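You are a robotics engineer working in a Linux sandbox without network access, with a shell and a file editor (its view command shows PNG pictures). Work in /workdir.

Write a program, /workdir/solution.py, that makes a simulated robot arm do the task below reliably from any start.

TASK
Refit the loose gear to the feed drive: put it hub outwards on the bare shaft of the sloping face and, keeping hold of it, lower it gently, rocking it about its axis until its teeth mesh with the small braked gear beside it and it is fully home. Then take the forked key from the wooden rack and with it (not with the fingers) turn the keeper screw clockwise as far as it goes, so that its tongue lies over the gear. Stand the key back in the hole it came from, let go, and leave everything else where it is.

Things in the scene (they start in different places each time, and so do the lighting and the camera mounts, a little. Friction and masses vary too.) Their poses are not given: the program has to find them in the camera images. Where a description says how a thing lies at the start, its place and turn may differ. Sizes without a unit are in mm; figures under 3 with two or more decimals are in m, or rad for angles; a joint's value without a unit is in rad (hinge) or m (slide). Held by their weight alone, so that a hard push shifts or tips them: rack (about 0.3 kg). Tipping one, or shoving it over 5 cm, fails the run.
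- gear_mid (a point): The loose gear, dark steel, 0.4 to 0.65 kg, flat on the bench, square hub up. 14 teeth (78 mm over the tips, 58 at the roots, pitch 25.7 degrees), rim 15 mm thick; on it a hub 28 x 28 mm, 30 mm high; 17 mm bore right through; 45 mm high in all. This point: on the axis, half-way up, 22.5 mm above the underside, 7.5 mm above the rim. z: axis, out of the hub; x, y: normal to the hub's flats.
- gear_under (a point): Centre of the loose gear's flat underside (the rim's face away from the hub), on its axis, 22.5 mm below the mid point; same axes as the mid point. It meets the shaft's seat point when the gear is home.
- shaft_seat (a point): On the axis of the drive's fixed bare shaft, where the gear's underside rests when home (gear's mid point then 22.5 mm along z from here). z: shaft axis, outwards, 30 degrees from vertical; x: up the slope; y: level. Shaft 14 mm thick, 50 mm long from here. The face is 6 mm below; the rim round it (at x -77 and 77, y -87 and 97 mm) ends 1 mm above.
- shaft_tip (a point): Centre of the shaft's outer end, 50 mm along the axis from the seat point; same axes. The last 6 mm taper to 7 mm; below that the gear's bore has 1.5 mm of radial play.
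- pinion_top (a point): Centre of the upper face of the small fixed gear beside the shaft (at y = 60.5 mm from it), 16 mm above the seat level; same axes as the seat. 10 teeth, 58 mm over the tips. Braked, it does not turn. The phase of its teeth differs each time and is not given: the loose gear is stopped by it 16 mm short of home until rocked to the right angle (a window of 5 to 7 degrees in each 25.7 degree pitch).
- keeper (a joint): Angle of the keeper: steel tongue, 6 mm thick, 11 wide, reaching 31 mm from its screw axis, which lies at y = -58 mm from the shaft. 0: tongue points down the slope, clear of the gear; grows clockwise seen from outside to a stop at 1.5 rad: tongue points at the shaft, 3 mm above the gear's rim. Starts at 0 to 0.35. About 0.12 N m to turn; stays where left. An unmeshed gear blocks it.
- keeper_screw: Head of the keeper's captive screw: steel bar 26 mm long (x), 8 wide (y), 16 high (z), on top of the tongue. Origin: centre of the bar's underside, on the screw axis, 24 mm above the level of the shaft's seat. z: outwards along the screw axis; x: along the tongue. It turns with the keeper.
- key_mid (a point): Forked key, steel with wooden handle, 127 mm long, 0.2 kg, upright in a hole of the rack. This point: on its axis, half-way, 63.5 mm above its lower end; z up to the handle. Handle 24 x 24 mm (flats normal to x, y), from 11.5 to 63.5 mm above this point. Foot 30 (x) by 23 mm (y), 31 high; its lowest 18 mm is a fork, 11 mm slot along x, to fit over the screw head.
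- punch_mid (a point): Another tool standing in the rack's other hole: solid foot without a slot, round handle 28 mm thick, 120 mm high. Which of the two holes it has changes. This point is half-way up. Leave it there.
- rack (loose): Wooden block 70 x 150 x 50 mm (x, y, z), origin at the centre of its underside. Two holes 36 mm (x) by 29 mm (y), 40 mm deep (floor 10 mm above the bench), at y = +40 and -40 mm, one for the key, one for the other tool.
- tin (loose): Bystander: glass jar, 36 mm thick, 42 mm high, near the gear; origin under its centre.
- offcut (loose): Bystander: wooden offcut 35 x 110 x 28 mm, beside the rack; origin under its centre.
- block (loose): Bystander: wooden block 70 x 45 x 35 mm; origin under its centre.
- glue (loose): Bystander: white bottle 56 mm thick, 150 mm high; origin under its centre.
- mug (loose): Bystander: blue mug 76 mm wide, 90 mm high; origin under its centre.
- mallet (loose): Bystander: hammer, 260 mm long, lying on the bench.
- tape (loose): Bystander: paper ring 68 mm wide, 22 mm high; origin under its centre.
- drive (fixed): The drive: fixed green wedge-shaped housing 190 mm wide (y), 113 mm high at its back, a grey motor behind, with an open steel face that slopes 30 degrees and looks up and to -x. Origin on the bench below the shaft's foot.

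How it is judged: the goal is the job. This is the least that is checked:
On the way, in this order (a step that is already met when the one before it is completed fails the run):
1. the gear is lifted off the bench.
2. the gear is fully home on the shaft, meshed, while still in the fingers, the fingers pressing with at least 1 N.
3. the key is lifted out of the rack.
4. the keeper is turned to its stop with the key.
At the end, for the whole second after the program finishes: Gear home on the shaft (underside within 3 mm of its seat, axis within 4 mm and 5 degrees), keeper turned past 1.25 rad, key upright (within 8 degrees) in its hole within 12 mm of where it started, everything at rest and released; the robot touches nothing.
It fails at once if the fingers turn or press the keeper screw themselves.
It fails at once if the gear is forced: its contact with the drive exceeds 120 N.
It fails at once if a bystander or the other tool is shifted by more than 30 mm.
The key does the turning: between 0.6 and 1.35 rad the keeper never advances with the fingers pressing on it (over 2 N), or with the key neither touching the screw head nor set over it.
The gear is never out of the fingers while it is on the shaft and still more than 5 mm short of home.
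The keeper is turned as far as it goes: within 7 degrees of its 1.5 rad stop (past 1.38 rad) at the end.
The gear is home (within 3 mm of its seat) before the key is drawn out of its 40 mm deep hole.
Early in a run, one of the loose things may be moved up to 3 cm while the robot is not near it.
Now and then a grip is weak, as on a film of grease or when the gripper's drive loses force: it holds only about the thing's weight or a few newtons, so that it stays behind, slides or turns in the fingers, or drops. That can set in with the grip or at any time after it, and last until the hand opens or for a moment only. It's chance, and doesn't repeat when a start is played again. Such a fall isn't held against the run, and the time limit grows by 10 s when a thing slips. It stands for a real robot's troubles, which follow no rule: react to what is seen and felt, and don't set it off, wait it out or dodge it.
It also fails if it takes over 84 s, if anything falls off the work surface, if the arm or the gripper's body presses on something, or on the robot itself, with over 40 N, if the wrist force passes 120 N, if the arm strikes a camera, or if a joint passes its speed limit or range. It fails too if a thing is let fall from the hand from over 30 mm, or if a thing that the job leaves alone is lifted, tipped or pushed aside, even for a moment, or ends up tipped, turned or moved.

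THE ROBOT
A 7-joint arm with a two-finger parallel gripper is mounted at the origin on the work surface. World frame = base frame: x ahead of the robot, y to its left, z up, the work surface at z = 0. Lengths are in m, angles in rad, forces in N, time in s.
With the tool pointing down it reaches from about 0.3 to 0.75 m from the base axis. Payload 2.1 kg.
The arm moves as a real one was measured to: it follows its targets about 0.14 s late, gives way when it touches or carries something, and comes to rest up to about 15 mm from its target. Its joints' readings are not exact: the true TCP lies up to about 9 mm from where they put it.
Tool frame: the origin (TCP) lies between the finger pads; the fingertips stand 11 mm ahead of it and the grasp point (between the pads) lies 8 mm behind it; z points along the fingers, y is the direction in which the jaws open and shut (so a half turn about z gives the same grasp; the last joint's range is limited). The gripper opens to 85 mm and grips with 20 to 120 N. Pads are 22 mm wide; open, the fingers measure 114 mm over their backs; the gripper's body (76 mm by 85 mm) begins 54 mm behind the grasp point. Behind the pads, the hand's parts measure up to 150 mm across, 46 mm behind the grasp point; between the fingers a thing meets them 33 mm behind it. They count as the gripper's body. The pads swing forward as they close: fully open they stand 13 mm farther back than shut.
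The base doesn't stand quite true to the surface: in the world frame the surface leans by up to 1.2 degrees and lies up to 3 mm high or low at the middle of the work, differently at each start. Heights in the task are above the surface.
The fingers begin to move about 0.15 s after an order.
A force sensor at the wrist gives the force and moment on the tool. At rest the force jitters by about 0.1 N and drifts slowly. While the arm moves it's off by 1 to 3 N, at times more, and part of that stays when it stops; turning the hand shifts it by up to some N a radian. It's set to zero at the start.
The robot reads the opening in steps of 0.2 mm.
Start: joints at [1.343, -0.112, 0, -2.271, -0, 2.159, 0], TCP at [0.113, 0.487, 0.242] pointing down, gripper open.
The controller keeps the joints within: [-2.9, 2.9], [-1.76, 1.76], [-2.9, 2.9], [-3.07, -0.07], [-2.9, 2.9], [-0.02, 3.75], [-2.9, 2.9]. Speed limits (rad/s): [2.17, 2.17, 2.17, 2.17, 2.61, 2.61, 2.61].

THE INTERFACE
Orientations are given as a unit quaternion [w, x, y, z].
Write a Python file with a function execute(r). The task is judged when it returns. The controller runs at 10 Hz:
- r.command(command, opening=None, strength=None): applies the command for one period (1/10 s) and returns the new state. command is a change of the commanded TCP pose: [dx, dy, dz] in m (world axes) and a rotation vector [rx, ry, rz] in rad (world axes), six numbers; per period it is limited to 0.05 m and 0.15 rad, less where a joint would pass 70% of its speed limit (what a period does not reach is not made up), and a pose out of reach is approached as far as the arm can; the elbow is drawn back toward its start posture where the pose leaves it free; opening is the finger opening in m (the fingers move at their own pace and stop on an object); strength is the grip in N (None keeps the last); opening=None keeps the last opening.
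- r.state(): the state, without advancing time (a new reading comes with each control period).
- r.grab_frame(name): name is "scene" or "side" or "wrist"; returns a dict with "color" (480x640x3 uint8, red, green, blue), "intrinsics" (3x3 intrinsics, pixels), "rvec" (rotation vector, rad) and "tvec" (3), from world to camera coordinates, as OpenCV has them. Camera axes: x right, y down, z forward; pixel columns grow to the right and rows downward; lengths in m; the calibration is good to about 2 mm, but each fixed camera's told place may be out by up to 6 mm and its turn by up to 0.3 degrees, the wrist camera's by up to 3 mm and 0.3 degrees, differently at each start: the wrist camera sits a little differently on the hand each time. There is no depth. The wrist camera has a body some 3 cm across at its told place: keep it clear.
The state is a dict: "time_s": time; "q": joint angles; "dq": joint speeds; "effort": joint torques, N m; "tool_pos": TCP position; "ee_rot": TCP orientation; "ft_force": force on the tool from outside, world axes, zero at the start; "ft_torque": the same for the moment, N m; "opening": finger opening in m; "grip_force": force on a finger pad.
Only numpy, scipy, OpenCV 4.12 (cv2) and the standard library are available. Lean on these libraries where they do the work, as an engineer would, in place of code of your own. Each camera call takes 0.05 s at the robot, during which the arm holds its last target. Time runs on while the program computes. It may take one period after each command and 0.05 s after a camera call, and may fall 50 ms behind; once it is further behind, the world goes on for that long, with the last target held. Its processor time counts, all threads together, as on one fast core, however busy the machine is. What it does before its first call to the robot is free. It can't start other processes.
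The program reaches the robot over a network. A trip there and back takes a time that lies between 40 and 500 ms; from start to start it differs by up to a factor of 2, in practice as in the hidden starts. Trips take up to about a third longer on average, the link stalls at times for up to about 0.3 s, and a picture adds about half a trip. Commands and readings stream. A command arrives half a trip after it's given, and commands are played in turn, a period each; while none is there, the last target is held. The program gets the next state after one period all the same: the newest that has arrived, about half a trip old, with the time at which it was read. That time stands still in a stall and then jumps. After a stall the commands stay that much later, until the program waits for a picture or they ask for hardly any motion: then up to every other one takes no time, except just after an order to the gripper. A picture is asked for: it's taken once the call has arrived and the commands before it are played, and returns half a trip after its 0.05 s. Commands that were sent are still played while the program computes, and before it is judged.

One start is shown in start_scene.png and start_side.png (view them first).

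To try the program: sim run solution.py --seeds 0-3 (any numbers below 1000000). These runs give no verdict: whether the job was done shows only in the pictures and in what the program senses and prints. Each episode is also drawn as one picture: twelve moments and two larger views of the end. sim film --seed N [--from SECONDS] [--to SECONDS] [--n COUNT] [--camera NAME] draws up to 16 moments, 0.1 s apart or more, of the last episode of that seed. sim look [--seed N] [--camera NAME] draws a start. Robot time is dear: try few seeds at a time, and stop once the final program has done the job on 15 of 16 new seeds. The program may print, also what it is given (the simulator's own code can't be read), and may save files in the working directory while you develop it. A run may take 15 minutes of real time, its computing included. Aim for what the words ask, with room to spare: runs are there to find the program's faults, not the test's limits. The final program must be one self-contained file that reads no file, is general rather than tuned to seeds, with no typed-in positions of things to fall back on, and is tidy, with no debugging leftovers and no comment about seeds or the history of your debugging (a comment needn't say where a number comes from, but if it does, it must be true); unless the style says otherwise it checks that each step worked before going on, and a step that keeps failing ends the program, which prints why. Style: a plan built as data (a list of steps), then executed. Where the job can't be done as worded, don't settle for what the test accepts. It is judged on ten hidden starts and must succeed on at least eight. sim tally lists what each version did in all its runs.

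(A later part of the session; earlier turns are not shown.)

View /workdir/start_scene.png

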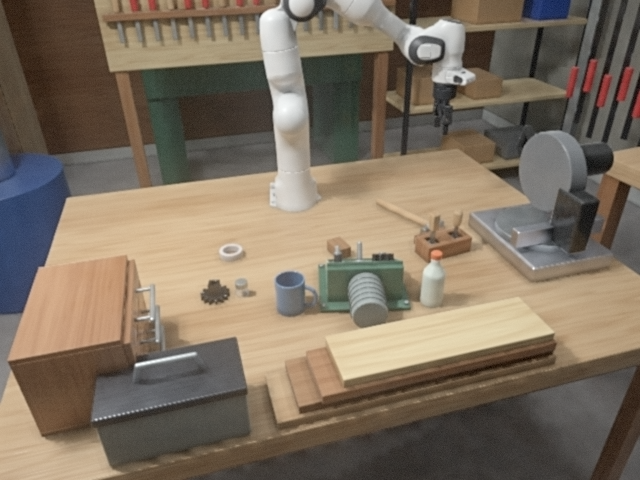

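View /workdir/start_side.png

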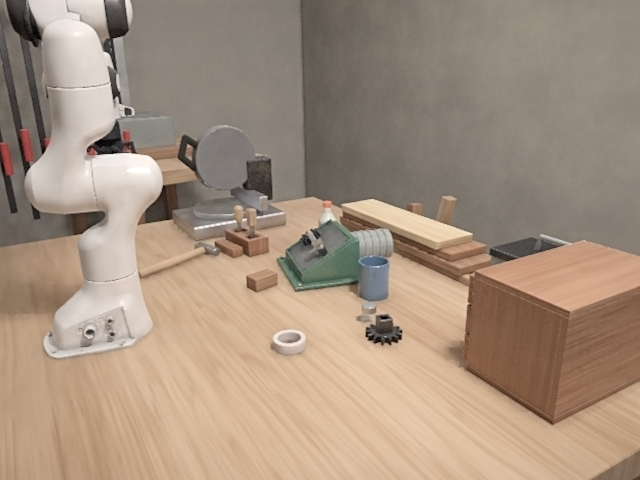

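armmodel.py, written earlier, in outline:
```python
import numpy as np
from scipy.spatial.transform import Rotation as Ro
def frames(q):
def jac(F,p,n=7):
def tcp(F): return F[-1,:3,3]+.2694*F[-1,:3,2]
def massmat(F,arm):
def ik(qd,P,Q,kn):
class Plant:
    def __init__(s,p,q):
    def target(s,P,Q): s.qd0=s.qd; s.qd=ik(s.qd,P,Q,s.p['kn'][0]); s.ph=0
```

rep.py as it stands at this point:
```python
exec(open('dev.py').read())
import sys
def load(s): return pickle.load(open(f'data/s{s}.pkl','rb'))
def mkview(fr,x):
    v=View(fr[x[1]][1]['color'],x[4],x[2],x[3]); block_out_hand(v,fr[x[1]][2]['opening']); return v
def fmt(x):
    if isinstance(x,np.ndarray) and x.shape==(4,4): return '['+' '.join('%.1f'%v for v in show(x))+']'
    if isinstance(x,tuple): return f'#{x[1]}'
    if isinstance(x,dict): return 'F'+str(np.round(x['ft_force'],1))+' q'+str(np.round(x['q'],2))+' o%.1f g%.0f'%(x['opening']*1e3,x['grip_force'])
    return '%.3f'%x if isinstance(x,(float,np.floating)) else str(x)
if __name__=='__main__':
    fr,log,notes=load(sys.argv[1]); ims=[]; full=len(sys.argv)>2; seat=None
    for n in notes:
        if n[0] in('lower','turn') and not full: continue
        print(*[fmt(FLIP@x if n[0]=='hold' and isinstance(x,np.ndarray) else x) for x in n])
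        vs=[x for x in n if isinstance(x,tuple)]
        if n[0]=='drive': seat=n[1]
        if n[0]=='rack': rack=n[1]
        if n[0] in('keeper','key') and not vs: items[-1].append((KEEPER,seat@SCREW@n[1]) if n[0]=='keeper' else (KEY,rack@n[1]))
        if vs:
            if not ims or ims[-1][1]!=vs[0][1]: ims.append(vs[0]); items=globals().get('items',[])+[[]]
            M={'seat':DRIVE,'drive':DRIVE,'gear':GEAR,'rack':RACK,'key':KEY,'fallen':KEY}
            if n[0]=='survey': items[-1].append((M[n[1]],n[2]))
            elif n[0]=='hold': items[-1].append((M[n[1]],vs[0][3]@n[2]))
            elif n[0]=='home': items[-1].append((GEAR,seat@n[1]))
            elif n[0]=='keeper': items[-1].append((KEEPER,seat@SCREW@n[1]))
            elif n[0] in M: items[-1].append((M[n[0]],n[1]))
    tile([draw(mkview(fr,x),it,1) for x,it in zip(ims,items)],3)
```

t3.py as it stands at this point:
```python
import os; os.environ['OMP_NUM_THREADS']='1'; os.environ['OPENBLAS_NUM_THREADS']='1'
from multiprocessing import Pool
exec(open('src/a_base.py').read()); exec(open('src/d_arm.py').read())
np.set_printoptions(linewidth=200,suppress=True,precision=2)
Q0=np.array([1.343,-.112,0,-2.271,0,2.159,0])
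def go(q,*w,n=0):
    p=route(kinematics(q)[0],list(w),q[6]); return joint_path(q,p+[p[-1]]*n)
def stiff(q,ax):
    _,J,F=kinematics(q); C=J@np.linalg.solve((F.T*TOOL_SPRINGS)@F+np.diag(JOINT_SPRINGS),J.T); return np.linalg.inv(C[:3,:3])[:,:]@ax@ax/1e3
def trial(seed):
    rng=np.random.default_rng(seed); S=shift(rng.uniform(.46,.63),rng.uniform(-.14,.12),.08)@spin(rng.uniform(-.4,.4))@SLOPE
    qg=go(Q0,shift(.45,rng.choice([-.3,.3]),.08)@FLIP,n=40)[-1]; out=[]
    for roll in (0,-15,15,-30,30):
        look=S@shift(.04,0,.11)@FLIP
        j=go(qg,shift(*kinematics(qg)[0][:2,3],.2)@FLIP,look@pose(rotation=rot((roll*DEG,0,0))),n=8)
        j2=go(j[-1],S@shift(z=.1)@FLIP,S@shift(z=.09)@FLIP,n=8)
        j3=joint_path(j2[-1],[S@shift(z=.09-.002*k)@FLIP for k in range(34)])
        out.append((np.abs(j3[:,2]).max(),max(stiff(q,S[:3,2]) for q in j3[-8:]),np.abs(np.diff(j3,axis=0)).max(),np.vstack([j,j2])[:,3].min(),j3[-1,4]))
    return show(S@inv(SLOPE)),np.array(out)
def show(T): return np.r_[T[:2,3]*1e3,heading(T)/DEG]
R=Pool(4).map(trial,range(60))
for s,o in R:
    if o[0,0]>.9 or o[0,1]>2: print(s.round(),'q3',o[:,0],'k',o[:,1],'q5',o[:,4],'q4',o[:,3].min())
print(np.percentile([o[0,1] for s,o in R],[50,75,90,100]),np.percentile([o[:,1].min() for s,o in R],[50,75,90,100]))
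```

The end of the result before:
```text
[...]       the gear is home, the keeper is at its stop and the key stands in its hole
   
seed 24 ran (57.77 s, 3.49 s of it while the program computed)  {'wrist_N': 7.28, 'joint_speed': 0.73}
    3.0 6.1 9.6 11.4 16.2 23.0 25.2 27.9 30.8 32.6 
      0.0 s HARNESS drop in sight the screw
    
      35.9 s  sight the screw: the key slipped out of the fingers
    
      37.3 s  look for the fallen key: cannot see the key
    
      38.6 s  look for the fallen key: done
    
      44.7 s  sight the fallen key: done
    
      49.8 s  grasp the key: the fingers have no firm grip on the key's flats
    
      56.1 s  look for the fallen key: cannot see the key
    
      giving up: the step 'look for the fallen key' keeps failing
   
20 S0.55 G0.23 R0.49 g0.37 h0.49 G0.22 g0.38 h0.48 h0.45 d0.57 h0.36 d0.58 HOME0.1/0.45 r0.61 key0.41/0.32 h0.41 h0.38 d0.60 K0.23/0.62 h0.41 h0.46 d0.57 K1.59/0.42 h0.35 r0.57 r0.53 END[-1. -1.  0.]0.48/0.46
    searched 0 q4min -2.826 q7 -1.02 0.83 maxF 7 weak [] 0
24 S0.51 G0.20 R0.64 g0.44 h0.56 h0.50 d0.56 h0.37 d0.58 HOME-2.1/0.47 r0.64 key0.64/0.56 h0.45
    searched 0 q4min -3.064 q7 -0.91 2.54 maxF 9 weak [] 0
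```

```bash
cd /workdir; python3 rep.py 24 | tail -6; python3 -c "
import cv2; im=cv2.imread('m.png'); cv2.imwrite('m.png',im[960:])"; python3 rep.py 22 full | awk '($2>35 && $2<39.5)||($2>64 && $2<72)' | cut -c1-140
```

```bash
cd /workdir; python3 rep.py 24 >/dev/null; python3 -c "
import cv2; im=cv2.imread('m.png'); cv2.imwrite('m2.png',im[960:])"
```

View /workdir/m2.png

```text
key [-1.6 -40.3 10.1 0.2 -0.0 -0.6] 0.636 0.558
hold key [2.4 -0.1 -97.8 -0.1 0.1 0.4] [0.9 0.0 -97.5 -0.0 0.0 0.0] 0.447 #8
fallen [605.0 -8.2 125.8 89.7 -87.6 -48.5] 0.197 #9
fallen [601.4 -8.4 145.1 91.7 -91.3 -45.7] 0.206 #10
fallen [604.9 -11.6 143.7 91.3 -91.9 -47.0] 0.228 #11
fallen [729.4 -92.9 226.0 134.3 19.6 -78.3] 0.019 #12
lower 35.050 [-1.1 1.7 59.6 0.1 -0.2 0.1] 0.056 0 0.107 F[ 0.2 -0.1 -6.4] q[ 0.57 -0.26 -0.8  -2.81  0.39  3.15 -0.72] o25.9 g105
lower 35.158 [-0.6 1.0 59.0 0.0 -0.3 -0.1] 0.054 0 1.182 F[-0.3 -0.5 -5.4] q[ 0.58 -0.26 -0.81 -2.81  0.4   3.15 -0.72] o25.9 g105
lower 35.267 [0.1 0.6 57.4 -0.1 -0.2 -0.3] 0.052 0 0.490 F[-0.1  0.1 -6.1] q[ 0.61 -0.26 -0.84 -2.81  0.4   3.16 -0.73] o25.9 g105
lower 35.358 [-0.3 0.4 56.2 -0.1 0.0 -0.4] 0.050 0 0.366 F[ 0.1 -0.2 -6.1] q[ 0.64 -0.26 -0.87 -2.81  0.41  3.17 -0.73] o25.9 g105
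lower 35.458 [-0.7 -0.1 54.9 -0.1 0.2 -0.4] 0.048 0 0.486 F[-0.3  0.1 -6.2] q[ 0.67 -0.26 -0.9  -2.81  0.41  3.18 -0.73] o25.9 g105
lower 35.558 [-0.6 -0.9 53.4 -0.1 0.3 -0.3] 0.046 0 0.469 F[-0.   0.1 -6. ] q[ 0.7  -0.26 -0.93 -2.81  0.41  3.19 -0.74] o25.9 g105
lower 35.667 [0.3 -1.9 51.5 -0.3 0.3 -0.3] 0.044 0 0.600 F[-0.1  0.3 -5.9] q[ 0.74 -0.26 -0.96 -2.81  0.41  3.2  -0.74] o25.9 g105
lower 35.767 [2.0 -2.9 49.3 -0.5 0.1 -0.3] 0.042 0 0.640 F[-0.1  0.4 -5.9] q[ 0.77 -0.26 -0.99 -2.81  0.41  3.2  -0.74] o25.9 g105
lower 35.858 [1.9 -2.6 47.5 -0.6 0.1 -0.4] 0.040 0 1.042 F[ 0.1 -0.8 -5.4] q[ 0.8  -0.26 -1.03 -2.81  0.41  3.2  -0.74] o25.9 g106
lower 35.958 [0.8 -2.1 45.6 -0.7 0.2 -0.4] 0.038 0 1.470 F[-0.3 -0.8 -5.1] q[ 0.84 -0.26 -1.07 -2.8   0.41  3.21 -0.75] o25.9 g106
lower 36.067 [-0.4 -1.6 43.6 -0.8 0.3 -0.5] 0.036 0 0.834 F[ 0.3 -1.7 -5.6] q[ 0.88 -0.26 -1.11 -2.8   0.41  3.21 -0.75] o25.9 g106
lower 36.158 [-0.8 -1.4 42.1 -0.7 0.4 -0.5] 0.034 0 0.837 F[ 0.4 -1.4 -5.5] q[ 0.91 -0.25 -1.14 -2.79  0.41  3.22 -0.75] o25.9 g106
lower 36.267 [-0.5 -1.3 40.2 -0.7 0.4 -0.5] 0.032 0 1.015 F[ 0.2 -1.5 -5.4] q[ 0.95 -0.25 -1.17 -2.79  0.41  3.23 -0.75] o25.9 g106
lower 36.350 [-0.2 -1.2 38.6 -0.7 0.4 -0.6] 0.030 0 1.273 F[ 0.  -1.5 -5.2] q[ 0.97 -0.25 -1.2  -2.79  0.41  3.23 -0.75] o25.9 g106
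lower 36.467 [0.0 -1.1 36.4 -0.6 0.4 -0.7] 0.028 0 0.736 F[ 0.2 -1.2 -5.7] q[ 1.01 -0.25 -1.23 -2.79  0.41  3.24 -0.75] o25.9 g106
lower 36.567 [-0.1 -1.1 34.3 -0.6 0.4 -0.7] 0.026 0 1.471 F[ 0.3 -1.5 -4.8] q[ 1.05 -0.25 -1.27 -2.79  0.41  3.24 -0.75] o25.9 g106
lower 36.658 [-0.1 -1.1 32.4 -0.6 0.4 -0.8] 0.024 0 0.788 F[ 0.1 -1.8 -5.7] q[ 1.08 -0.25 -1.3  -2.78  0.41  3.25 -0.75] o25.9 g106
lower 36.767 [-0.2 -1.1 30.1 -0.6 0.4 -0.8] 0.022 0 1.120 F[ 0.1 -1.5 -5.3] q[ 1.12 -0.25 -1.34 -2.78  0.41  3.26 -0.75] o25.9 g106
lower 36.858 [-0.3 -1.1 28.2 -0.6 0.4 -0.7] 0.020 0 0.952 F[ 0.  -1.  -5.5] q[ 1.15 -0.25 -1.37 -2.78  0.41  3.26 -0.75] o25.9 g106
lower 36.958 [-0.1 -1.0 26.1 -0.5 0.3 -0.7] 0.018 0 1.225 F[ 0.5 -1.4 -5. ] q[ 1.19 -0.25 -1.4  -2.77  0.41  3.27 -0.75] o25.9 g106
lower 37.067 [0.1 -0.9 23.7 -0.6 0.2 -1.4] 0.016 0 1.692 F[ 0.2 -1.4 -4.6] q[ 1.23 -0.25 -1.44 -2.77  0.41  3.27 -0.74] o25.9 g106
lower 37.158 [-0.2 -0.9 21.7 -0.5 0.2 -2.0] 0.014 0 0.950 F[ 0.6 -1.1 -5.2] q[ 1.26 -0.25 -1.47 -2.76  0.41  3.28 -0.73] o25.9 g106
lower 37.267 [-0.1 -0.9 19.5 -0.4 0.2 -1.6] 0.012 0 1.109 F[-0.5 -1.1 -5.6] q[ 1.3  -0.25 -1.51 -2.76  0.4   3.28 -0.73] o25.9 g106
lower 37.367 [-0.1 -0.8 17.5 -0.4 0.2 -0.7] 0.010 0 0.986 F[ 0.3 -0.6 -5.3] q[ 1.33 -0.25 -1.54 -2.76  0.38  3.29 -0.73] o25.9 g106
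lower 37.458 [0.1 -0.8 15.6 -0.3 0.1 -0.1] 0.008 0 0.978 F[ 0.4 -0.7 -5.3] q[ 1.36 -0.25 -1.58 -2.76  0.37  3.29 -0.73] o25.9 g106
lower 37.558 [-0.4 -0.5 13.7 -0.2 0.1 0.1] 0.006 0 2.422 F[ 0.1 -0.9 -3.8] q[ 1.39 -0.25 -1.61 -2.75  0.37  3.3  -0.73] o25.9 g106
lower 37.667 [-0.7 -0.6 11.4 -0.1 0.1 -0.4] 0.004 0 1.039 F[ 0.4 -0.9 -5.2] q[ 1.43 -0.25 -1.64 -2.75  0.37  3.3  -0.72] o25.9 g105
lower 37.767 [-0.6 -0.5 9.4 -0.1 -0.0 -0.7] 0.003 0 1.307 F[ 0.1 -0.1 -5. ] q[ 1.46 -0.25 -1.67 -2.75  0.37  3.31 -0.71] o25.9 g105
lower 37.858 [-0.6 -0.4 7.8 0.1 -0.0 -0.7] 0.002 0 0.811 F[ 0.8  0.1 -5.2] q[ 1.49 -0.25 -1.7  -2.74  0.37  3.31 -0.71] o25.9 g105
lower 37.950 [-0.6 -0.3 6.4 0.2 -0.0 -0.6] 0.001 0 1.279 F[ 0.1 -0.5 -5.1] q[ 1.51 -0.25 -1.72 -2.74  0.37  3.32 -0.71] o25.9 g106
lower 38.067 [-0.6 -0.1 5.1 0.3 -0.1 -0.5] -0.000 0 1.269 F[ 0.3 -0.5 -5. ] q[ 1.54 -0.25 -1.74 -2.74  0.37  3.32 -0.71] o25.9 g105
lower 38.150 [-0.6 -0.0 4.3 0.3 -0.1 -0.5] -0.001 0 1.337 F[ 0.1 -0.7 -5. ] q[ 1.55 -0.25 -1.76 -2.74  0.37  3.32 -0.71] o25.9 g105
lower 38.267 [-0.5 0.1 3.4 0.4 -0.1 -0.4] -0.002 0 1.384 F[ 0.2 -0.5 -4.9] q[ 1.56 -0.25 -1.77 -2.74  0.37  3.32 -0.71] o25.9 g105
lower 38.358 [-0.5 0.2 2.7 0.4 -0.1 -0.4] -0.003 0 1.140 F[ 0.3 -0.4 -5.1] q[ 1.58 -0.25 -1.78 -2.74  0.37  3.32 -0.71] o25.9 g105
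lower 38.458 [-0.5 0.3 1.9 0.5 -0.1 -0.3] -0.004 0 0.870 F[ 0.5 -0.8 -5.4] q[ 1.59 -0.25 -1.79 -2.73  0.37  3.33 -0.71] o25.9 g105
lower 38.550 [-0.5 0.4 1.3 0.5 -0.2 -0.3] -0.005 0 0.864 F[ 0.3 -0.8 -5.5] q[ 1.6  -0.25 -1.81 -2.73  0.37  3.33 -0.71] o25.9 g105
lower 38.658 [-0.5 0.5 0.5 0.6 -0.2 -0.3] -0.006 0 0.813 F[ 0.3 -0.6 -5.5] q[ 1.62 -0.25 -1.82 -2.73  0.37  3.33 -0.71] o25.9 g106
lower 65.800 [-1.5 -0.4 26.2 -0.2 0.1 -0.0] 0.025 0 0.000 F[ 0.5  0.2 -2. ] q[-0.21 -0.3  -0.16 -2.72  0.65  2.83 -0.71] o22.8 g98
lower 65.900 [-1.4 -0.5 26.1 -0.2 0.1 -0.1] 0.023 0 0.226 F[ 0.4  0.1 -1.8] q[-0.21 -0.3  -0.16 -2.72  0.65  2.83 -0.71] o22.8 g98
lower 66.000 [-1.4 -0.6 26.1 -0.2 0.1 -0.1] 0.022 0 0.166 F[ 0.5  0.5 -1.8] q[-0.21 -0.3  -0.16 -2.72  0.65  2.83 -0.71] o22.8 g98
lower 66.108 [-1.4 -0.8 26.0 -0.3 0.1 -0.1] 0.020 0 0.385 F[ 0.3  0.2 -1.7] q[-0.21 -0.3  -0.16 -2.72  0.65  2.83 -0.71] o22.8 g98
lower 66.208 [-1.2 -1.0 25.9 -0.3 0.1 -0.1] 0.019 0 0.177 F[ 0.2  0.2 -2. ] q[-0.21 -0.3  -0.16 -2.72  0.65  2.83 -0.71] o22.8 g98
lower 66.292 [-1.8 -1.0 25.8 -0.2 0.2 -0.0] 0.017 0 0.281 F[ 0.1  0.2 -1.9] q[-0.2  -0.3  -0.17 -2.72  0.65  2.83 -0.71] o22.8 g98
lower 66.392 [-2.6 -1.1 25.2 -0.1 0.3 0.1] 0.016 0 0.483 F[ 0.2  0.3 -1.6] q[-0.19 -0.3  -0.17 -2.72  0.65  2.84 -0.71] o22.8 g98
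lower 66.500 [-2.7 -1.5 23.8 -0.0 0.4 0.2] 0.014 0 0.526 F[ 0.2  0.1 -1.6] q[-0.19 -0.3  -0.18 -2.72  0.65  2.85 -0.71] o22.8 g98
lower 66.600 [-2.2 -1.8 22.0 0.1 0.3 0.3] 0.013 0 0.724 F[ 0.2  0.4 -1.3] q[-0.18 -0.29 -0.18 -2.72  0.65  2.85 -0.71] o22.8 g98
lower 66.708 [-1.2 -2.0 20.0 0.1 0.2 0.4] 0.011 0 0.798 F[ 0.1  0.4 -1.3] q[-0.17 -0.29 -0.18 -2.72  0.65  2.86 -0.71] o22.8 g98
lower 66.808 [-0.2 -2.0 18.3 0.2 0.1 0.4] 0.010 0 0.682 F[ 0.1  0.2 -1.5] q[-0.16 -0.28 -0.19 -2.72  0.65  2.86 -0.71] o22.8 g98
lower 66.908 [-0.7 -1.8 18.0 0.2 0.1 0.4] 0.008 0 4.393 F[-2.3  0.3  1.5] q[-0.16 -0.28 -0.19 -2.72  0.65  2.86 -0.71] o22.8 g98
lower 67.400 [-0.7 -1.8 17.9 0.1 0.2 0.3] 0.013 1 5.728 F[ 0.3  0.4 -1.4] q[-0.14 -0.28 -0.21 -2.72  0.65  2.86 -0.71] o22.8 g98
lower 67.600 [0.8 0.4 17.4 -0.0 -0.2 0.6] 0.012 2 0.439 F[ 0.2  0.3 -1.7] q[-0.15 -0.28 -0.21 -2.72  0.64  2.86 -0.7 ] o22.8 g98
lower 67.692 [0.8 0.5 17.4 -0.0 -0.2 0.3] 0.012 3 0.262 F[ 0.6  0.1 -1.6] q[-0.15 -0.28 -0.21 -2.72  0.64  2.86 -0.69] o22.8 g98
lower 67.800 [0.9 0.5 17.4 -0.0 -0.2 0.2] 0.011 4 0.301 F[ 0.6  0.2 -1.6] q[-0.15 -0.28 -0.21 -2.72  0.64  2.86 -0.69] o22.8 g98
lower 67.908 [0.9 1.3 17.6 0.0 -0.2 0.1] 0.011 5 0.511 F[ 0.4  0.2 -1.5] q[-0.15 -0.28 -0.21 -2.72  0.64  2.86 -0.69] o22.8 g98
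lower 67.992 [1.2 2.6 17.6 0.0 -0.2 0.3] 0.010 6 1.615 F[-0.3  0.3 -0.6] q[-0.15 -0.28 -0.22 -2.72  0.64  2.86 -0.7 ] o22.8 g98
lower 68.108 [0.7 3.6 17.6 0.1 -0.1 0.6] 0.011 7 3.799 F[-2.2  0.4  0.8] q[-0.14 -0.28 -0.22 -2.72  0.64  2.86 -0.7 ] o22.8 g98
lower 68.200 [-0.3 3.3 17.5 0.1 0.1 0.7] 0.011 8 3.806 F[-2.   0.3  1. ] q[-0.14 -0.28 -0.23 -2.72  0.64  2.87 -0.7 ] o22.8 g98
lower 68.308 [-1.0 2.8 17.5 0.2 0.2 0.8] 0.011 9 3.832 F[-2.1 -0.   0.9] q[-0.14 -0.28 -0.23 -2.72  0.64  2.87 -0.7 ] o22.8 g98
lower 68.400 [-1.1 2.6 17.5 0.2 0.2 0.5] 0.011 10 5.189 F[-3.  -0.4  1.9] q[-0.14 -0.28 -0.22 -2.72  0.64  2.87 -0.7 ] o22.8 g98
lower 68.500 [-1.4 2.2 17.4 0.3 0.2 -0.1] 0.012 11 6.038 F[-3.4 -0.4  2.7] q[-0.14 -0.28 -0.22 -2.72  0.64  2.87 -0.69] o22.8 g98
lower 68.600 [-1.4 2.0 17.4 0.3 0.2 -0.7] 0.012 12 4.985 F[-2.5 -0.   2. ] q[-0.14 -0.28 -0.22 -2.72  0.64  2.87 -0.67] o22.8 g98
lower 68.708 [-1.4 1.9 17.4 0.3 0.2 -1.5] 0.013 13 4.771 F[-2.3  0.7  1.9] q[-0.14 -0.28 -0.22 -2.72  0.64  2.87 -0.66] o22.8 g98
lower 68.800 [-1.4 1.9 17.4 0.3 0.2 -2.2] 0.013 14 5.129 F[-2.3  0.7  2.4] q[-0.14 -0.28 -0.22 -2.72  0.64  2.87 -0.65] o22.8 g98
lower 68.908 [-1.2 2.2 17.4 0.3 0.2 -2.9] 0.014 15 5.376 F[-1.8  1.2  3. ] q[-0.14 -0.28 -0.22 -2.72  0.64  2.87 -0.64] o22.8 g99
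lower 69.000 [-1.0 3.2 17.6 0.3 0.2 -3.3] 0.014 16 3.213 F[-0.7  0.3  1. ] q[-0.14 -0.28 -0.23 -2.72  0.64  2.87 -0.63] o22.8 g99
lower 69.100 [-0.1 4.4 17.6 0.2 0.1 -3.6] 0.013 17 0.945 F[ 0.2  0.  -1.1] q[-0.14 -0.28 -0.23 -2.72  0.64  2.87 -0.63] o22.8 g98
lower 69.208 [0.2 4.6 17.6 0.2 0.1 -3.6] 0.013 18 1.056 F[-0.1  0.7 -1.1] q[-0.14 -0.28 -0.23 -2.72  0.64  2.87 -0.63] o22.8 g98
lower 69.300 [0.2 4.5 17.6 0.2 0.1 -3.2] 0.013 19 1.546 F[-0.5  0.3 -0.8] q[-0.14 -0.28 -0.23 -2.72  0.64  2.87 -0.64] o22.8 g98
lower 69.400 [0.0 3.5 17.6 0.2 0.0 -2.1] 0.012 20 2.150 F[-0.8 -0.5 -0.3] q[-0.14 -0.28 -0.23 -2.72  0.63  2.87 -0.65] o22.8 g98
lower 69.508 [-0.1 1.0 17.5 0.4 -0.1 -0.5] 0.012 21 1.118 F[-0.2 -0.4 -1.1] q[-0.14 -0.28 -0.22 -2.73  0.62  2.87 -0.66] o22.8 g98
lower 69.600 [1.1 -1.3 16.8 0.5 -0.3 1.0] 0.011 22 0.046 F[-0.1  0.1 -2.3] q[-0.14 -0.28 -0.22 -2.73  0.6   2.87 -0.67] o22.8 g98
lower 69.708 [1.7 -1.4 16.3 0.6 -0.3 2.7] 0.011 23 0.291 F[-0.4 -0.1 -2.2] q[-0.13 -0.28 -0.22 -2.73  0.6   2.88 -0.69] o22.8 g98
lower 69.800 [1.8 -1.0 16.2 0.6 -0.3 3.9] 0.011 24 0.838 F[-0.3  0.3 -1.5] q[-0.13 -0.28 -0.22 -2.73  0.6   2.88 -0.71] o22.8 g98
lower 69.908 [2.4 0.1 16.0 0.4 -0.2 4.8] 0.010 25 0.482 F[ 0.3  0.5 -1.5] q[-0.11 -0.28 -0.24 -2.73  0.6   2.88 -0.74] o22.8 g98
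lower 70.000 [3.1 1.6 15.3 0.1 -0.2 4.9] 0.010 26 1.162 F[-0.1  0.7 -1. ] q[-0.09 -0.28 -0.27 -2.73  0.61  2.88 -0.76] o22.8 g98
lower 70.108 [2.8 2.1 14.4 -0.2 -0.1 4.3] 0.008 26 1.065 F[ 0.   2.6 -0.9] q[-0.08 -0.28 -0.28 -2.73  0.63  2.88 -0.76] o22.8 g98
lower 70.192 [2.5 2.2 13.7 -0.3 -0.1 3.5] 0.007 26 1.222 F[ 0.1  2.  -0.7] q[-0.08 -0.27 -0.28 -2.72  0.64  2.88 -0.76] o22.8 g98
lower 70.300 [2.7 2.0 13.1 -0.3 -0.1 3.0] 0.005 26 0.628 F[ 0.   0.5 -1.5] q[-0.08 -0.27 -0.28 -2.72  0.64  2.88 -0.75] o22.8 g98
lower 70.400 [2.9 1.8 12.6 -0.2 -0.0 3.5] 0.004 26 1.022 F[-0.4  0.5 -1.3] q[-0.08 -0.27 -0.28 -2.73  0.64  2.88 -0.76] o22.8 g98
lower 70.500 [3.1 1.6 11.2 -0.0 0.0 3.8] 0.003 26 0.658 F[-0.1  0.5 -1.6] q[-0.07 -0.27 -0.28 -2.73  0.64  2.89 -0.76] o22.8 g98
lower 70.608 [4.1 1.4 8.9 0.1 -0.0 3.9] 0.002 26 1.101 F[-0.3  0.5 -1.2] q[-0.07 -0.26 -0.29 -2.73  0.65  2.9  -0.77] o22.8 g98
lower 70.683 [5.0 1.3 7.2 0.1 -0.1 4.0] 0.001 26 0.828 F[ 0.1  0.4 -1.3] q[-0.06 -0.25 -0.29 -2.73  0.66  2.9  -0.78] o22.8 g98
lower 70.683 [5.0 1.3 7.2 0.1 -0.1 4.0] -0.000 26 0.828 F[ 0.1  0.4 -1.3] q[-0.06 -0.25 -0.29 -2.73  0.66  2.9  -0.78] o22.8 g98
lower 70.900 [5.4 1.3 4.1 0.1 -0.2 4.0] -0.001 26 0.363 F[ 0.3  0.1 -1.7] q[-0.05 -0.24 -0.29 -2.72  0.68  2.91 -0.79] o22.8 g98
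lower 70.992 [4.8 1.5 3.5 0.1 -0.2 4.0] -0.002 26 0.650 F[ 0.1  0.  -1.5] q[-0.05 -0.24 -0.29 -2.72  0.68  2.91 -0.79] o22.8 g98
lower 71.108 [4.1 1.5 2.9 0.1 -0.1 4.0] -0.003 26 0.306 F[ 0.2 -0.  -1.8] q[-0.05 -0.24 -0.29 -2.72  0.69  2.91 -0.8 ] o22.8 g98
lower 71.200 [3.9 1.4 2.2 0.1 -0.1 4.0] -0.004 26 0.675 F[ 0.3  0.1 -1.4] q[-0.04 -0.23 -0.3  -2.72  0.69  2.91 -0.8 ] o22.8 g98
```

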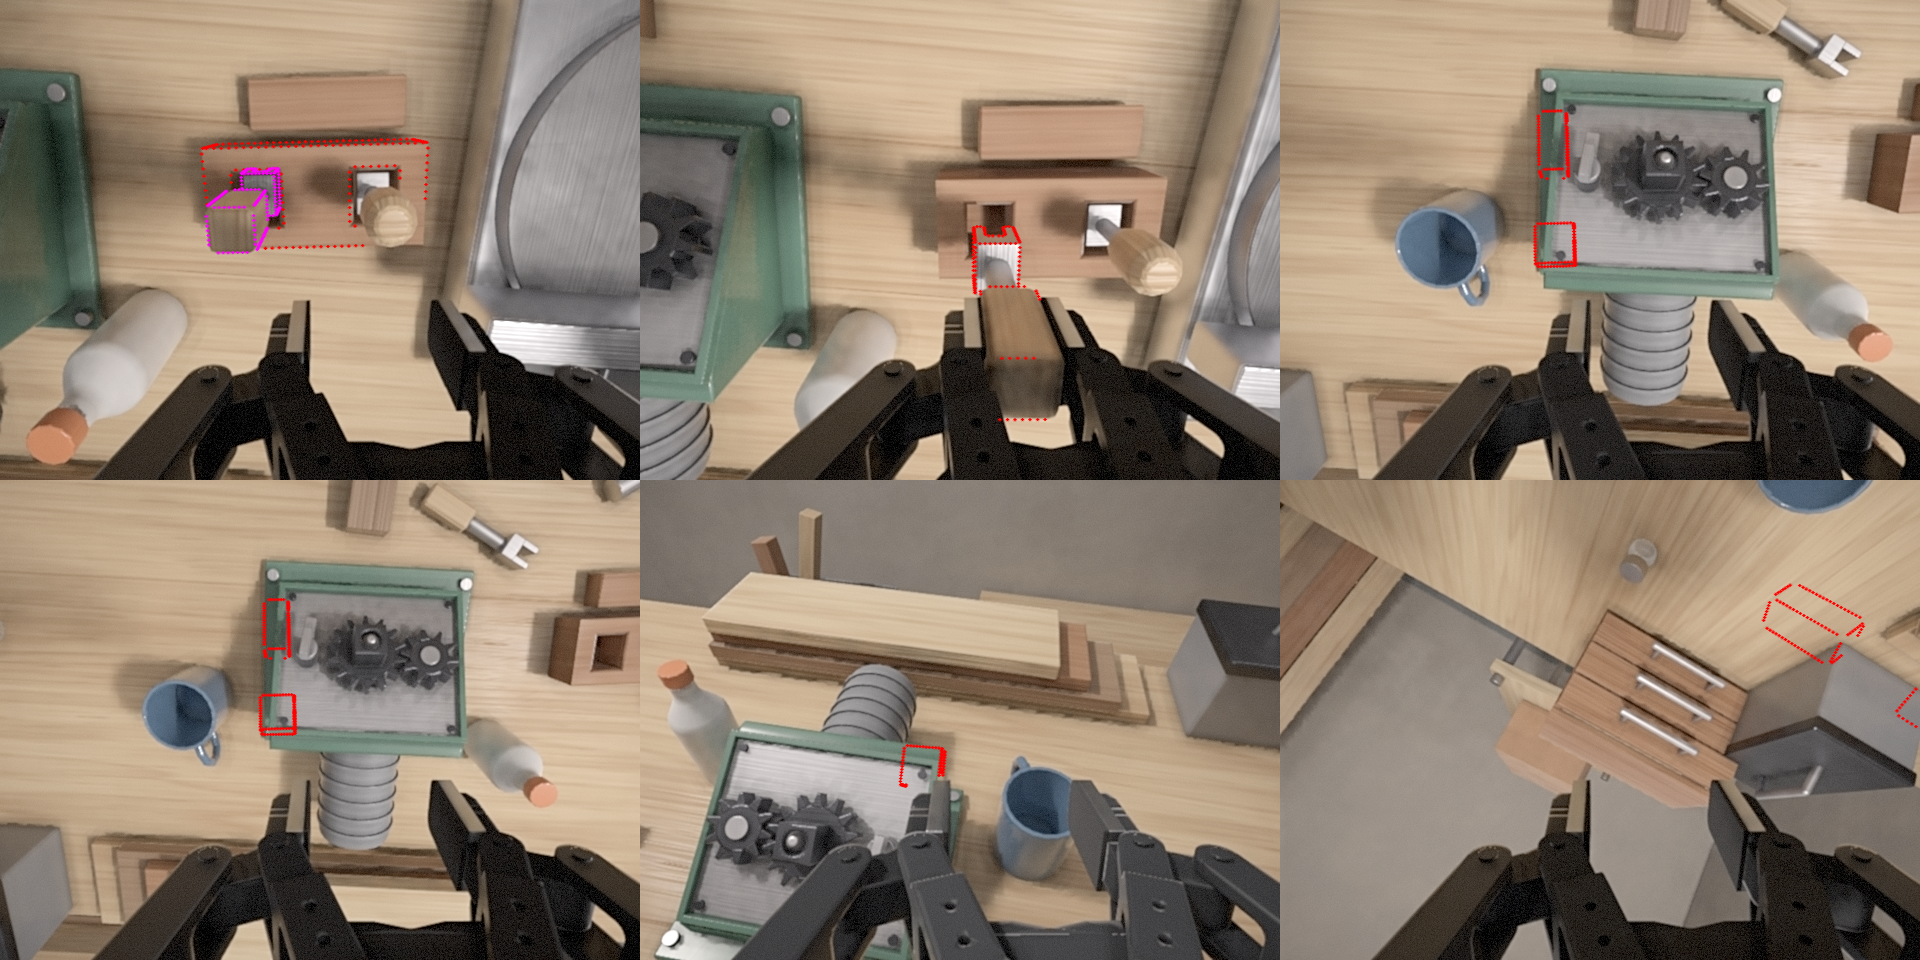

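```bash
cd /workdir; cat > t3.py <<'E'
from armmodel import *
import pickle
np.set_printoptions(linewidth=200,suppress=True,precision=3)
X=[];Yv=[];Jn=[];S=[]
for s in (1,3,4,8,9,11,21,23,25):
    fr,log,notes=pickle.load(open(f'data/s{s}.pkl','rb'))
    for i in range(2,len(log)-1):
        st=log[i][2]; dq=np.array(st['dq']); a=log[i+1][2];b=log[i-1][2]; dt=a['time_s']-b['time_s']
        if not .15<dt<.25 or np.abs(a['dq']-b['dq']).max()/dt>.5: continue
        v=(a['q']-b['q'])/dt; F=frames(st['q']); J=jac(F,tcp(F)); Js=jac(F,F[-1,:3,3]+.107*F[-1,:3,2])
        if np.linalg.norm(st['ft_force'])>7: continue
        G=[jac(F,F[k,:3,3]+F[k,:3,:3]@c,k+1)[2] for k in range(1,7) for c in np.vstack([np.zeros(3),np.eye(3)])]
        w=(5 if st['opening']>.025 else 1.9) if st['grip_force']>50 else 0
        for j in range(7):
            if abs(v[j])>.025 and v[j]*dq[j]>0 and abs(v[j])<.4:
                e=np.eye(7)[j]; sg=np.sign(v[j]); X.append(np.r_[e*sg,e*v[j],e*sg*abs(st['effort'][j])*(j in(1,3,5)),e,[g[j] for g in G],J[2,j]*w]); Yv.append(st['effort'][j]); Jn.append(j);S.append(s)
X=np.array(X);Yv=np.array(Yv);Jn=np.array(Jn);S=np.array(S)
c=np.linalg.lstsq(X,Yv,rcond=1e-7)[0]; r=Yv-X@c
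print(c[:28].reshape(4,7),c[-1]); print([ (np.sum(Jn==j),r[Jn==j].std().round(2)) for j in range(7)])
for s in np.unique(S): print(s,np.array([(r*X[:,j])[(S==s)&(Jn==j)].mean() for j in range(7)]))
E
python3 t3.py; cat > t4.py <<'E'
exec(open('rep.py').read().split("if __name__")[0]); exec(open('src/d_arm.py').read())
fr,log,notes=load(22); seat=[n[1] for n in notes if n[0]=='drive'][0]
for c,k,st in log:
    if 28<st['time_s']<35: print('%.1f'%st['time_s'],st['q'],show(inv(seat)@hand_of(st)@FLIP))
st=[l[2] for l in log if l[2]['time_s']>28.3][0]; q=st['q']; T=hand_of(st); home=seat@shift(z=.03)@FLIP; goal=home@shift(.04,0,-.08)
up=lambda T:shift(z=max(0,.205-T[2,3]))@T
for roll in (0,-.5,.5,-.8,.8):
    w=[up(T),moved(up(goal),np.r_[0,0,.015,roll*seat[:3,0]]),goal]; p=route(T,w,q[6]); p2=p+[goal]*10+route(goal,[home@shift(z=-.06),home],0,.25); j=joint_path(q,p2); print(roll,j[len(p)],j[-1])
E
python3 t4.py
```

```text
[[ 0.907  1.391  0.798 -1.295  1.112  0.141  0.414]
 [-0.335  0.726 -0.929 -1.024 -0.027 -0.078 -0.009]
 [ 0.     0.003 -0.     0.104  0.     0.13   0.   ]
 [ 0.231 -2.214  0.201  1.468 -0.001 -0.384 -0.008]] 0.9734980665167855
[(np.int64(893), np.float64(0.36)), (np.int64(936), np.float64(0.44)), (np.int64(856), np.float64(0.33)), (np.int64(526), np.float64(0.33)), (np.int64(604), np.float64(0.08)), (np.int64(890), np.float64(0.09)), (np.int64(488), np.float64(0.13))]
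1 [-0.189  0.031  0.169  0.091 -0.017  0.029  0.044]
3 [ 0.027 -0.209 -0.108 -0.216  0.03  -0.019  0.058]
4 [-0.043  0.199  0.006 -0.123  0.003 -0.024 -0.058]
8 [ 0.128  0.027 -0.094  0.04  -0.039  0.015 -0.026]
9 [-0.006  0.048  0.041 -0.038 -0.019 -0.021  0.023]
11 [ 0.055 -0.01  -0.074 -0.018  0.007  0.01  -0.025]
21 [-0.084 -0.058  0.085  0.238 -0.011  0.015 -0.006]
23 [ 0.123 -0.114 -0.08  -0.107  0.026 -0.021 -0.068]
25 [0.025 0.089 0.025 0.213 0.008 0.015 0.027]
28.1 [ 0.47  0.58 -0.04 -1.73  0.04  2.31  1.49] [108.64 379.34 -59.13 -17.26  27.01 -66.22]
28.6 [ 0.47  0.58 -0.03 -1.73  0.04  2.31  1.49] [106.83 378.8  -59.61 -17.41  27.12 -66.18]
28.6 [ 0.47  0.58 -0.03 -1.73  0.04  2.31  1.49] [106.83 378.8  -59.61 -17.41  27.12 -66.18]
28.8 [ 0.47  0.58 -0.03 -1.73  0.04  2.31  1.49] [106.84 378.8  -59.6  -17.42  27.11 -66.18]
28.9 [ 0.47  0.58 -0.03 -1.73  0.04  2.31  1.49] [107.25 378.72 -58.56 -17.45  27.11 -66.16]
29.0 [ 0.47  0.57 -0.03 -1.73  0.03  2.29  1.5 ] [109.52 378.58 -53.97 -17.54  27.16 -66.12]
29.1 [ 0.47  0.56 -0.03 -1.72  0.03  2.27  1.5 ] [115.74 378.89 -44.72 -17.61  27.2  -66.09]
29.2 [ 0.47  0.54 -0.03 -1.71  0.03  2.23  1.5 ] [126.24 379.6  -30.08 -17.55  27.17 -66.09]
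29.3 [ 0.47  0.51 -0.03 -1.7   0.03  2.2   1.5 ] [136.   379.96 -15.23 -17.45  27.12 -66.11]
29.4 [ 0.47  0.49 -0.03 -1.68  0.03  2.16  1.5 ] [146.09 379.84   1.82 -17.35  27.06 -66.07]
29.5 [ 0.47  0.46 -0.03 -1.68  0.02  2.14  1.5 ] [154.58 378.43  17.89 -17.14  26.85 -65.88]
29.6 [ 0.46  0.43 -0.03 -1.68  0.02  2.12  1.48] [162.41 374.34  32.8  -16.55  26.52 -64.93]
29.7 [ 0.45  0.4  -0.03 -1.7   0.01  2.12  1.45] [167.05 367.37  42.47 -15.81  26.05 -63.67]
29.7 [ 0.45  0.4  -0.03 -1.71  0.01  2.12  1.44] [167.56 365.71  43.95 -15.67  25.96 -63.4 ]
29.9 [ 0.42  0.33 -0.03 -1.79 -0.    2.17  1.35] [167.45 341.27  53.26 -13.67  24.53 -59.46]
30.0 [ 0.4   0.29 -0.03 -1.85 -0.01  2.21  1.29] [162.83 325.44  55.05 -12.72  23.78 -57.25]
30.1 [ 0.38  0.25 -0.03 -1.93 -0.02  2.27  1.22] [157.03 307.15  56.03 -11.41  22.67 -54.06]
30.2 [ 0.36  0.21 -0.03 -2.   -0.03  2.33  1.13] [151.11 287.05  57.47 -10.04  21.39 -50.63]
30.3 [ 0.34  0.16 -0.04 -2.08 -0.04  2.39  1.04] [144.5  263.95  60.25  -8.64  19.94 -46.86]
30.4 [ 0.32  0.12 -0.06 -2.14 -0.04  2.44  0.95] [138.41 243.2   63.58  -7.51  18.62 -43.55]
30.5 [ 0.29  0.07 -0.08 -2.23 -0.04  2.51  0.83] [129.64 215.41  68.83  -6.09  16.79 -39.07]
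30.6 [ 0.26  0.01 -0.1  -2.31 -0.04  2.58  0.69] [120.04 187.47  74.5   -4.84  14.86 -34.39]
30.7 [ 0.25 -0.02 -0.12 -2.37 -0.04  2.63  0.59] [112.26 166.2   78.87  -4.06  13.32 -30.71]
30.8 [ 0.23 -0.07 -0.16 -2.45 -0.03  2.7   0.44] [101.13 137.8   84.74  -2.99  11.22 -25.74]
30.9 [ 0.22 -0.11 -0.2  -2.5  -0.01  2.75  0.31] [ 93.51 116.02  89.44  -2.33   9.44 -21.91]
31.0 [ 0.22 -0.14 -0.24 -2.56  0.01  2.8   0.18] [ 83.57  93.66  93.78  -1.81   7.86 -17.9 ]
31.1 [ 0.22 -0.16 -0.29 -2.6   0.03  2.85  0.03] [ 74.53  70.79  98.41  -1.44   6.06 -13.83]
31.2 [ 0.22 -0.18 -0.33 -2.64  0.07  2.89 -0.1 ] [ 67.11  51.38 102.51  -1.29   4.54 -10.4 ]
31.3 [ 0.23 -0.2  -0.38 -2.66  0.09  2.92 -0.21] [ 61.62  37.05 105.62  -1.26   3.43  -7.82]
31.4 [ 0.26 -0.22 -0.44 -2.68  0.12  2.95 -0.33] [ 55.08  20.68 109.27  -1.25   2.14  -4.77]
31.5 [ 0.28 -0.23 -0.49 -2.7   0.14  2.97 -0.4 ] [ 50.99  11.16 111.45  -1.22   1.36  -2.89]
31.6 [ 0.3  -0.24 -0.52 -2.71  0.15  2.99 -0.46] [ 47.78   4.63 112.64  -1.18   0.79  -1.53]
31.7 [ 0.33 -0.24 -0.56 -2.71  0.18  3.   -0.51] [ 44.19   0.55 111.34  -1.07   0.4   -0.61]
31.8 [ 0.35 -0.23 -0.58 -2.72  0.2   3.01 -0.54] [ 41.67   0.89 109.    -0.87   0.24  -0.33]
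31.9 [ 0.37 -0.23 -0.59 -2.72  0.23  3.03 -0.56] [ 39.44   2.87 105.37  -0.76   0.26  -0.09]
32.0 [ 0.38 -0.22 -0.59 -2.72  0.23  3.03 -0.56] [ 38.4    4.24 102.89  -0.85   0.43   0.06]
32.1 [ 0.38 -0.21 -0.59 -2.72  0.23  3.03 -0.57] [ 37.08   4.04 101.42  -0.93   0.63   0.07]
32.2 [ 0.38 -0.21 -0.59 -2.72  0.24  3.03 -0.57] [ 36.28   3.62 100.91  -0.92   0.7    0.05]
32.8 [ 0.38 -0.21 -0.59 -2.72  0.26  3.03 -0.59] [ 36.23   4.27 100.84  -0.74   0.61   0.03]
32.9 [ 0.38 -0.21 -0.59 -2.72  0.28  3.04 -0.6 ] [ 36.2    3.39 101.    -0.72   0.45  -0.15]
33.0 [ 0.38 -0.21 -0.59 -2.73  0.31  3.05 -0.63] [ 35.23   0.97 101.51  -0.92  -0.15  -0.46]
33.1 [ 0.4  -0.22 -0.61 -2.75  0.34  3.07 -0.65] [ 29.49  -1.76 102.25  -1.07  -0.73  -0.99]
33.2 [ 0.42 -0.24 -0.64 -2.77  0.35  3.1  -0.67] [ 20.76  -3.68 103.1   -1.11  -1.19  -1.56]
33.3 [ 0.45 -0.25 -0.68 -2.8   0.37  3.12 -0.7 ] [  9.82  -5.1  102.8   -1.03  -1.45  -2.11]
33.4 [ 0.49 -0.26 -0.73 -2.81  0.38  3.14 -0.71] [ 3.87 -5.79 99.92 -0.92 -1.4  -2.4 ]
33.5 [ 0.53 -0.26 -0.77 -2.81  0.39  3.15 -0.72] [ 3.35 -4.49 97.81 -0.68 -1.52 -2.5 ]
33.6 [ 0.56 -0.26 -0.79 -2.81  0.39  3.15 -0.72] [ 4.14 -1.51 96.51 -0.46 -1.63 -2.38]
33.7 [ 0.56 -0.26 -0.79 -2.81  0.39  3.15 -0.72] [ 4.55 -0.22 96.29 -0.38 -1.63 -2.24]
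33.8 [ 0.56 -0.26 -0.79 -2.81  0.39  3.15 -0.72] [ 4.55 -0.22 96.29 -0.38 -1.63 -2.24]
33.9 [ 0.56 -0.26 -0.79 -2.81  0.39  3.15 -0.72] [ 4.54 -0.22 96.29 -0.38 -1.63 -2.24]
34.0 [ 0.56 -0.26 -0.79 -2.81  0.39  3.15 -0.72] [ 4.55 -0.22 96.29 -0.38 -1.63 -2.24]
34.1 [ 0.56 -0.26 -0.79 -2.81  0.39  3.15 -0.72] [ 4.54 -0.22 96.29 -0.38 -1.63 -2.24]
34.2 [ 0.56 -0.26 -0.79 -2.81  0.39  3.15 -0.72] [ 4.55 -0.22 96.29 -0.38 -1.63 -2.24]
34.3 [ 0.56 -0.26 -0.79 -2.81  0.39  3.15 -0.72] [ 4.55 -0.22 96.29 -0.38 -1.63 -2.24]
34.4 [ 0.56 -0.26 -0.79 -2.81  0.39  3.15 -0.72] [ 4.49 -0.34 96.29 -0.38 -1.63 -2.26]
34.5 [ 0.56 -0.26 -0.79 -2.81  0.39  3.15 -0.72] [ 4.28 -0.77 96.3  -0.4  -1.62 -2.31]
34.6 [ 0.56 -0.26 -0.79 -2.81  0.39  3.15 -0.72] [ 3.98 -1.43 96.32 -0.43 -1.61 -2.4 ]
34.7 [ 0.56 -0.26 -0.79 -2.81  0.39  3.15 -0.72] [ 3.59 -2.23 96.33 -0.46 -1.6  -2.51]
34.8 [ 0.56 -0.26 -0.8  -2.81  0.39  3.15 -0.72] [ 3.29 -2.65 96.25 -0.47 -1.58 -2.58]
34.9 [ 0.57 -0.26 -0.8  -2.81  0.39  3.15 -0.72] [ 3.09 -2.57 96.05 -0.44 -1.56 -2.6 ]
35.0 [ 0.57 -0.26 -0.8  -2.81  0.39  3.15 -0.72] [ 3.08 -2.14 95.85 -0.39 -1.55 -2.58]
0 [ 0.32 -0.23 -0.54 -2.72  0.32  3.   -0.65] [ 0.14  0.1  -0.22 -2.53  1.54  3.04 -1.7 ]
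-0.5 [ 0.61 -0.31 -0.93 -2.72 -0.2   3.01 -0.27] [ 1.71 -0.26 -1.86 -2.68  0.66  3.29 -1.  ]
0.5 [-0.13 -0.2  -0.04 -2.68  0.69  2.95 -0.92] [-0.03  0.1  -0.05 -2.53  1.53  3.05 -1.69]
-0.8 [ 0.64 -0.32 -0.97 -2.72 -0.27  3.01 -0.21] [ 1.71 -0.26 -1.87 -2.69  0.6   3.29 -0.95]
0.8 [-0.23 -0.19  0.07 -2.68  0.74  2.94 -0.96] [-0.06  0.1  -0.02 -2.53  1.53  3.05 -1.69]
```

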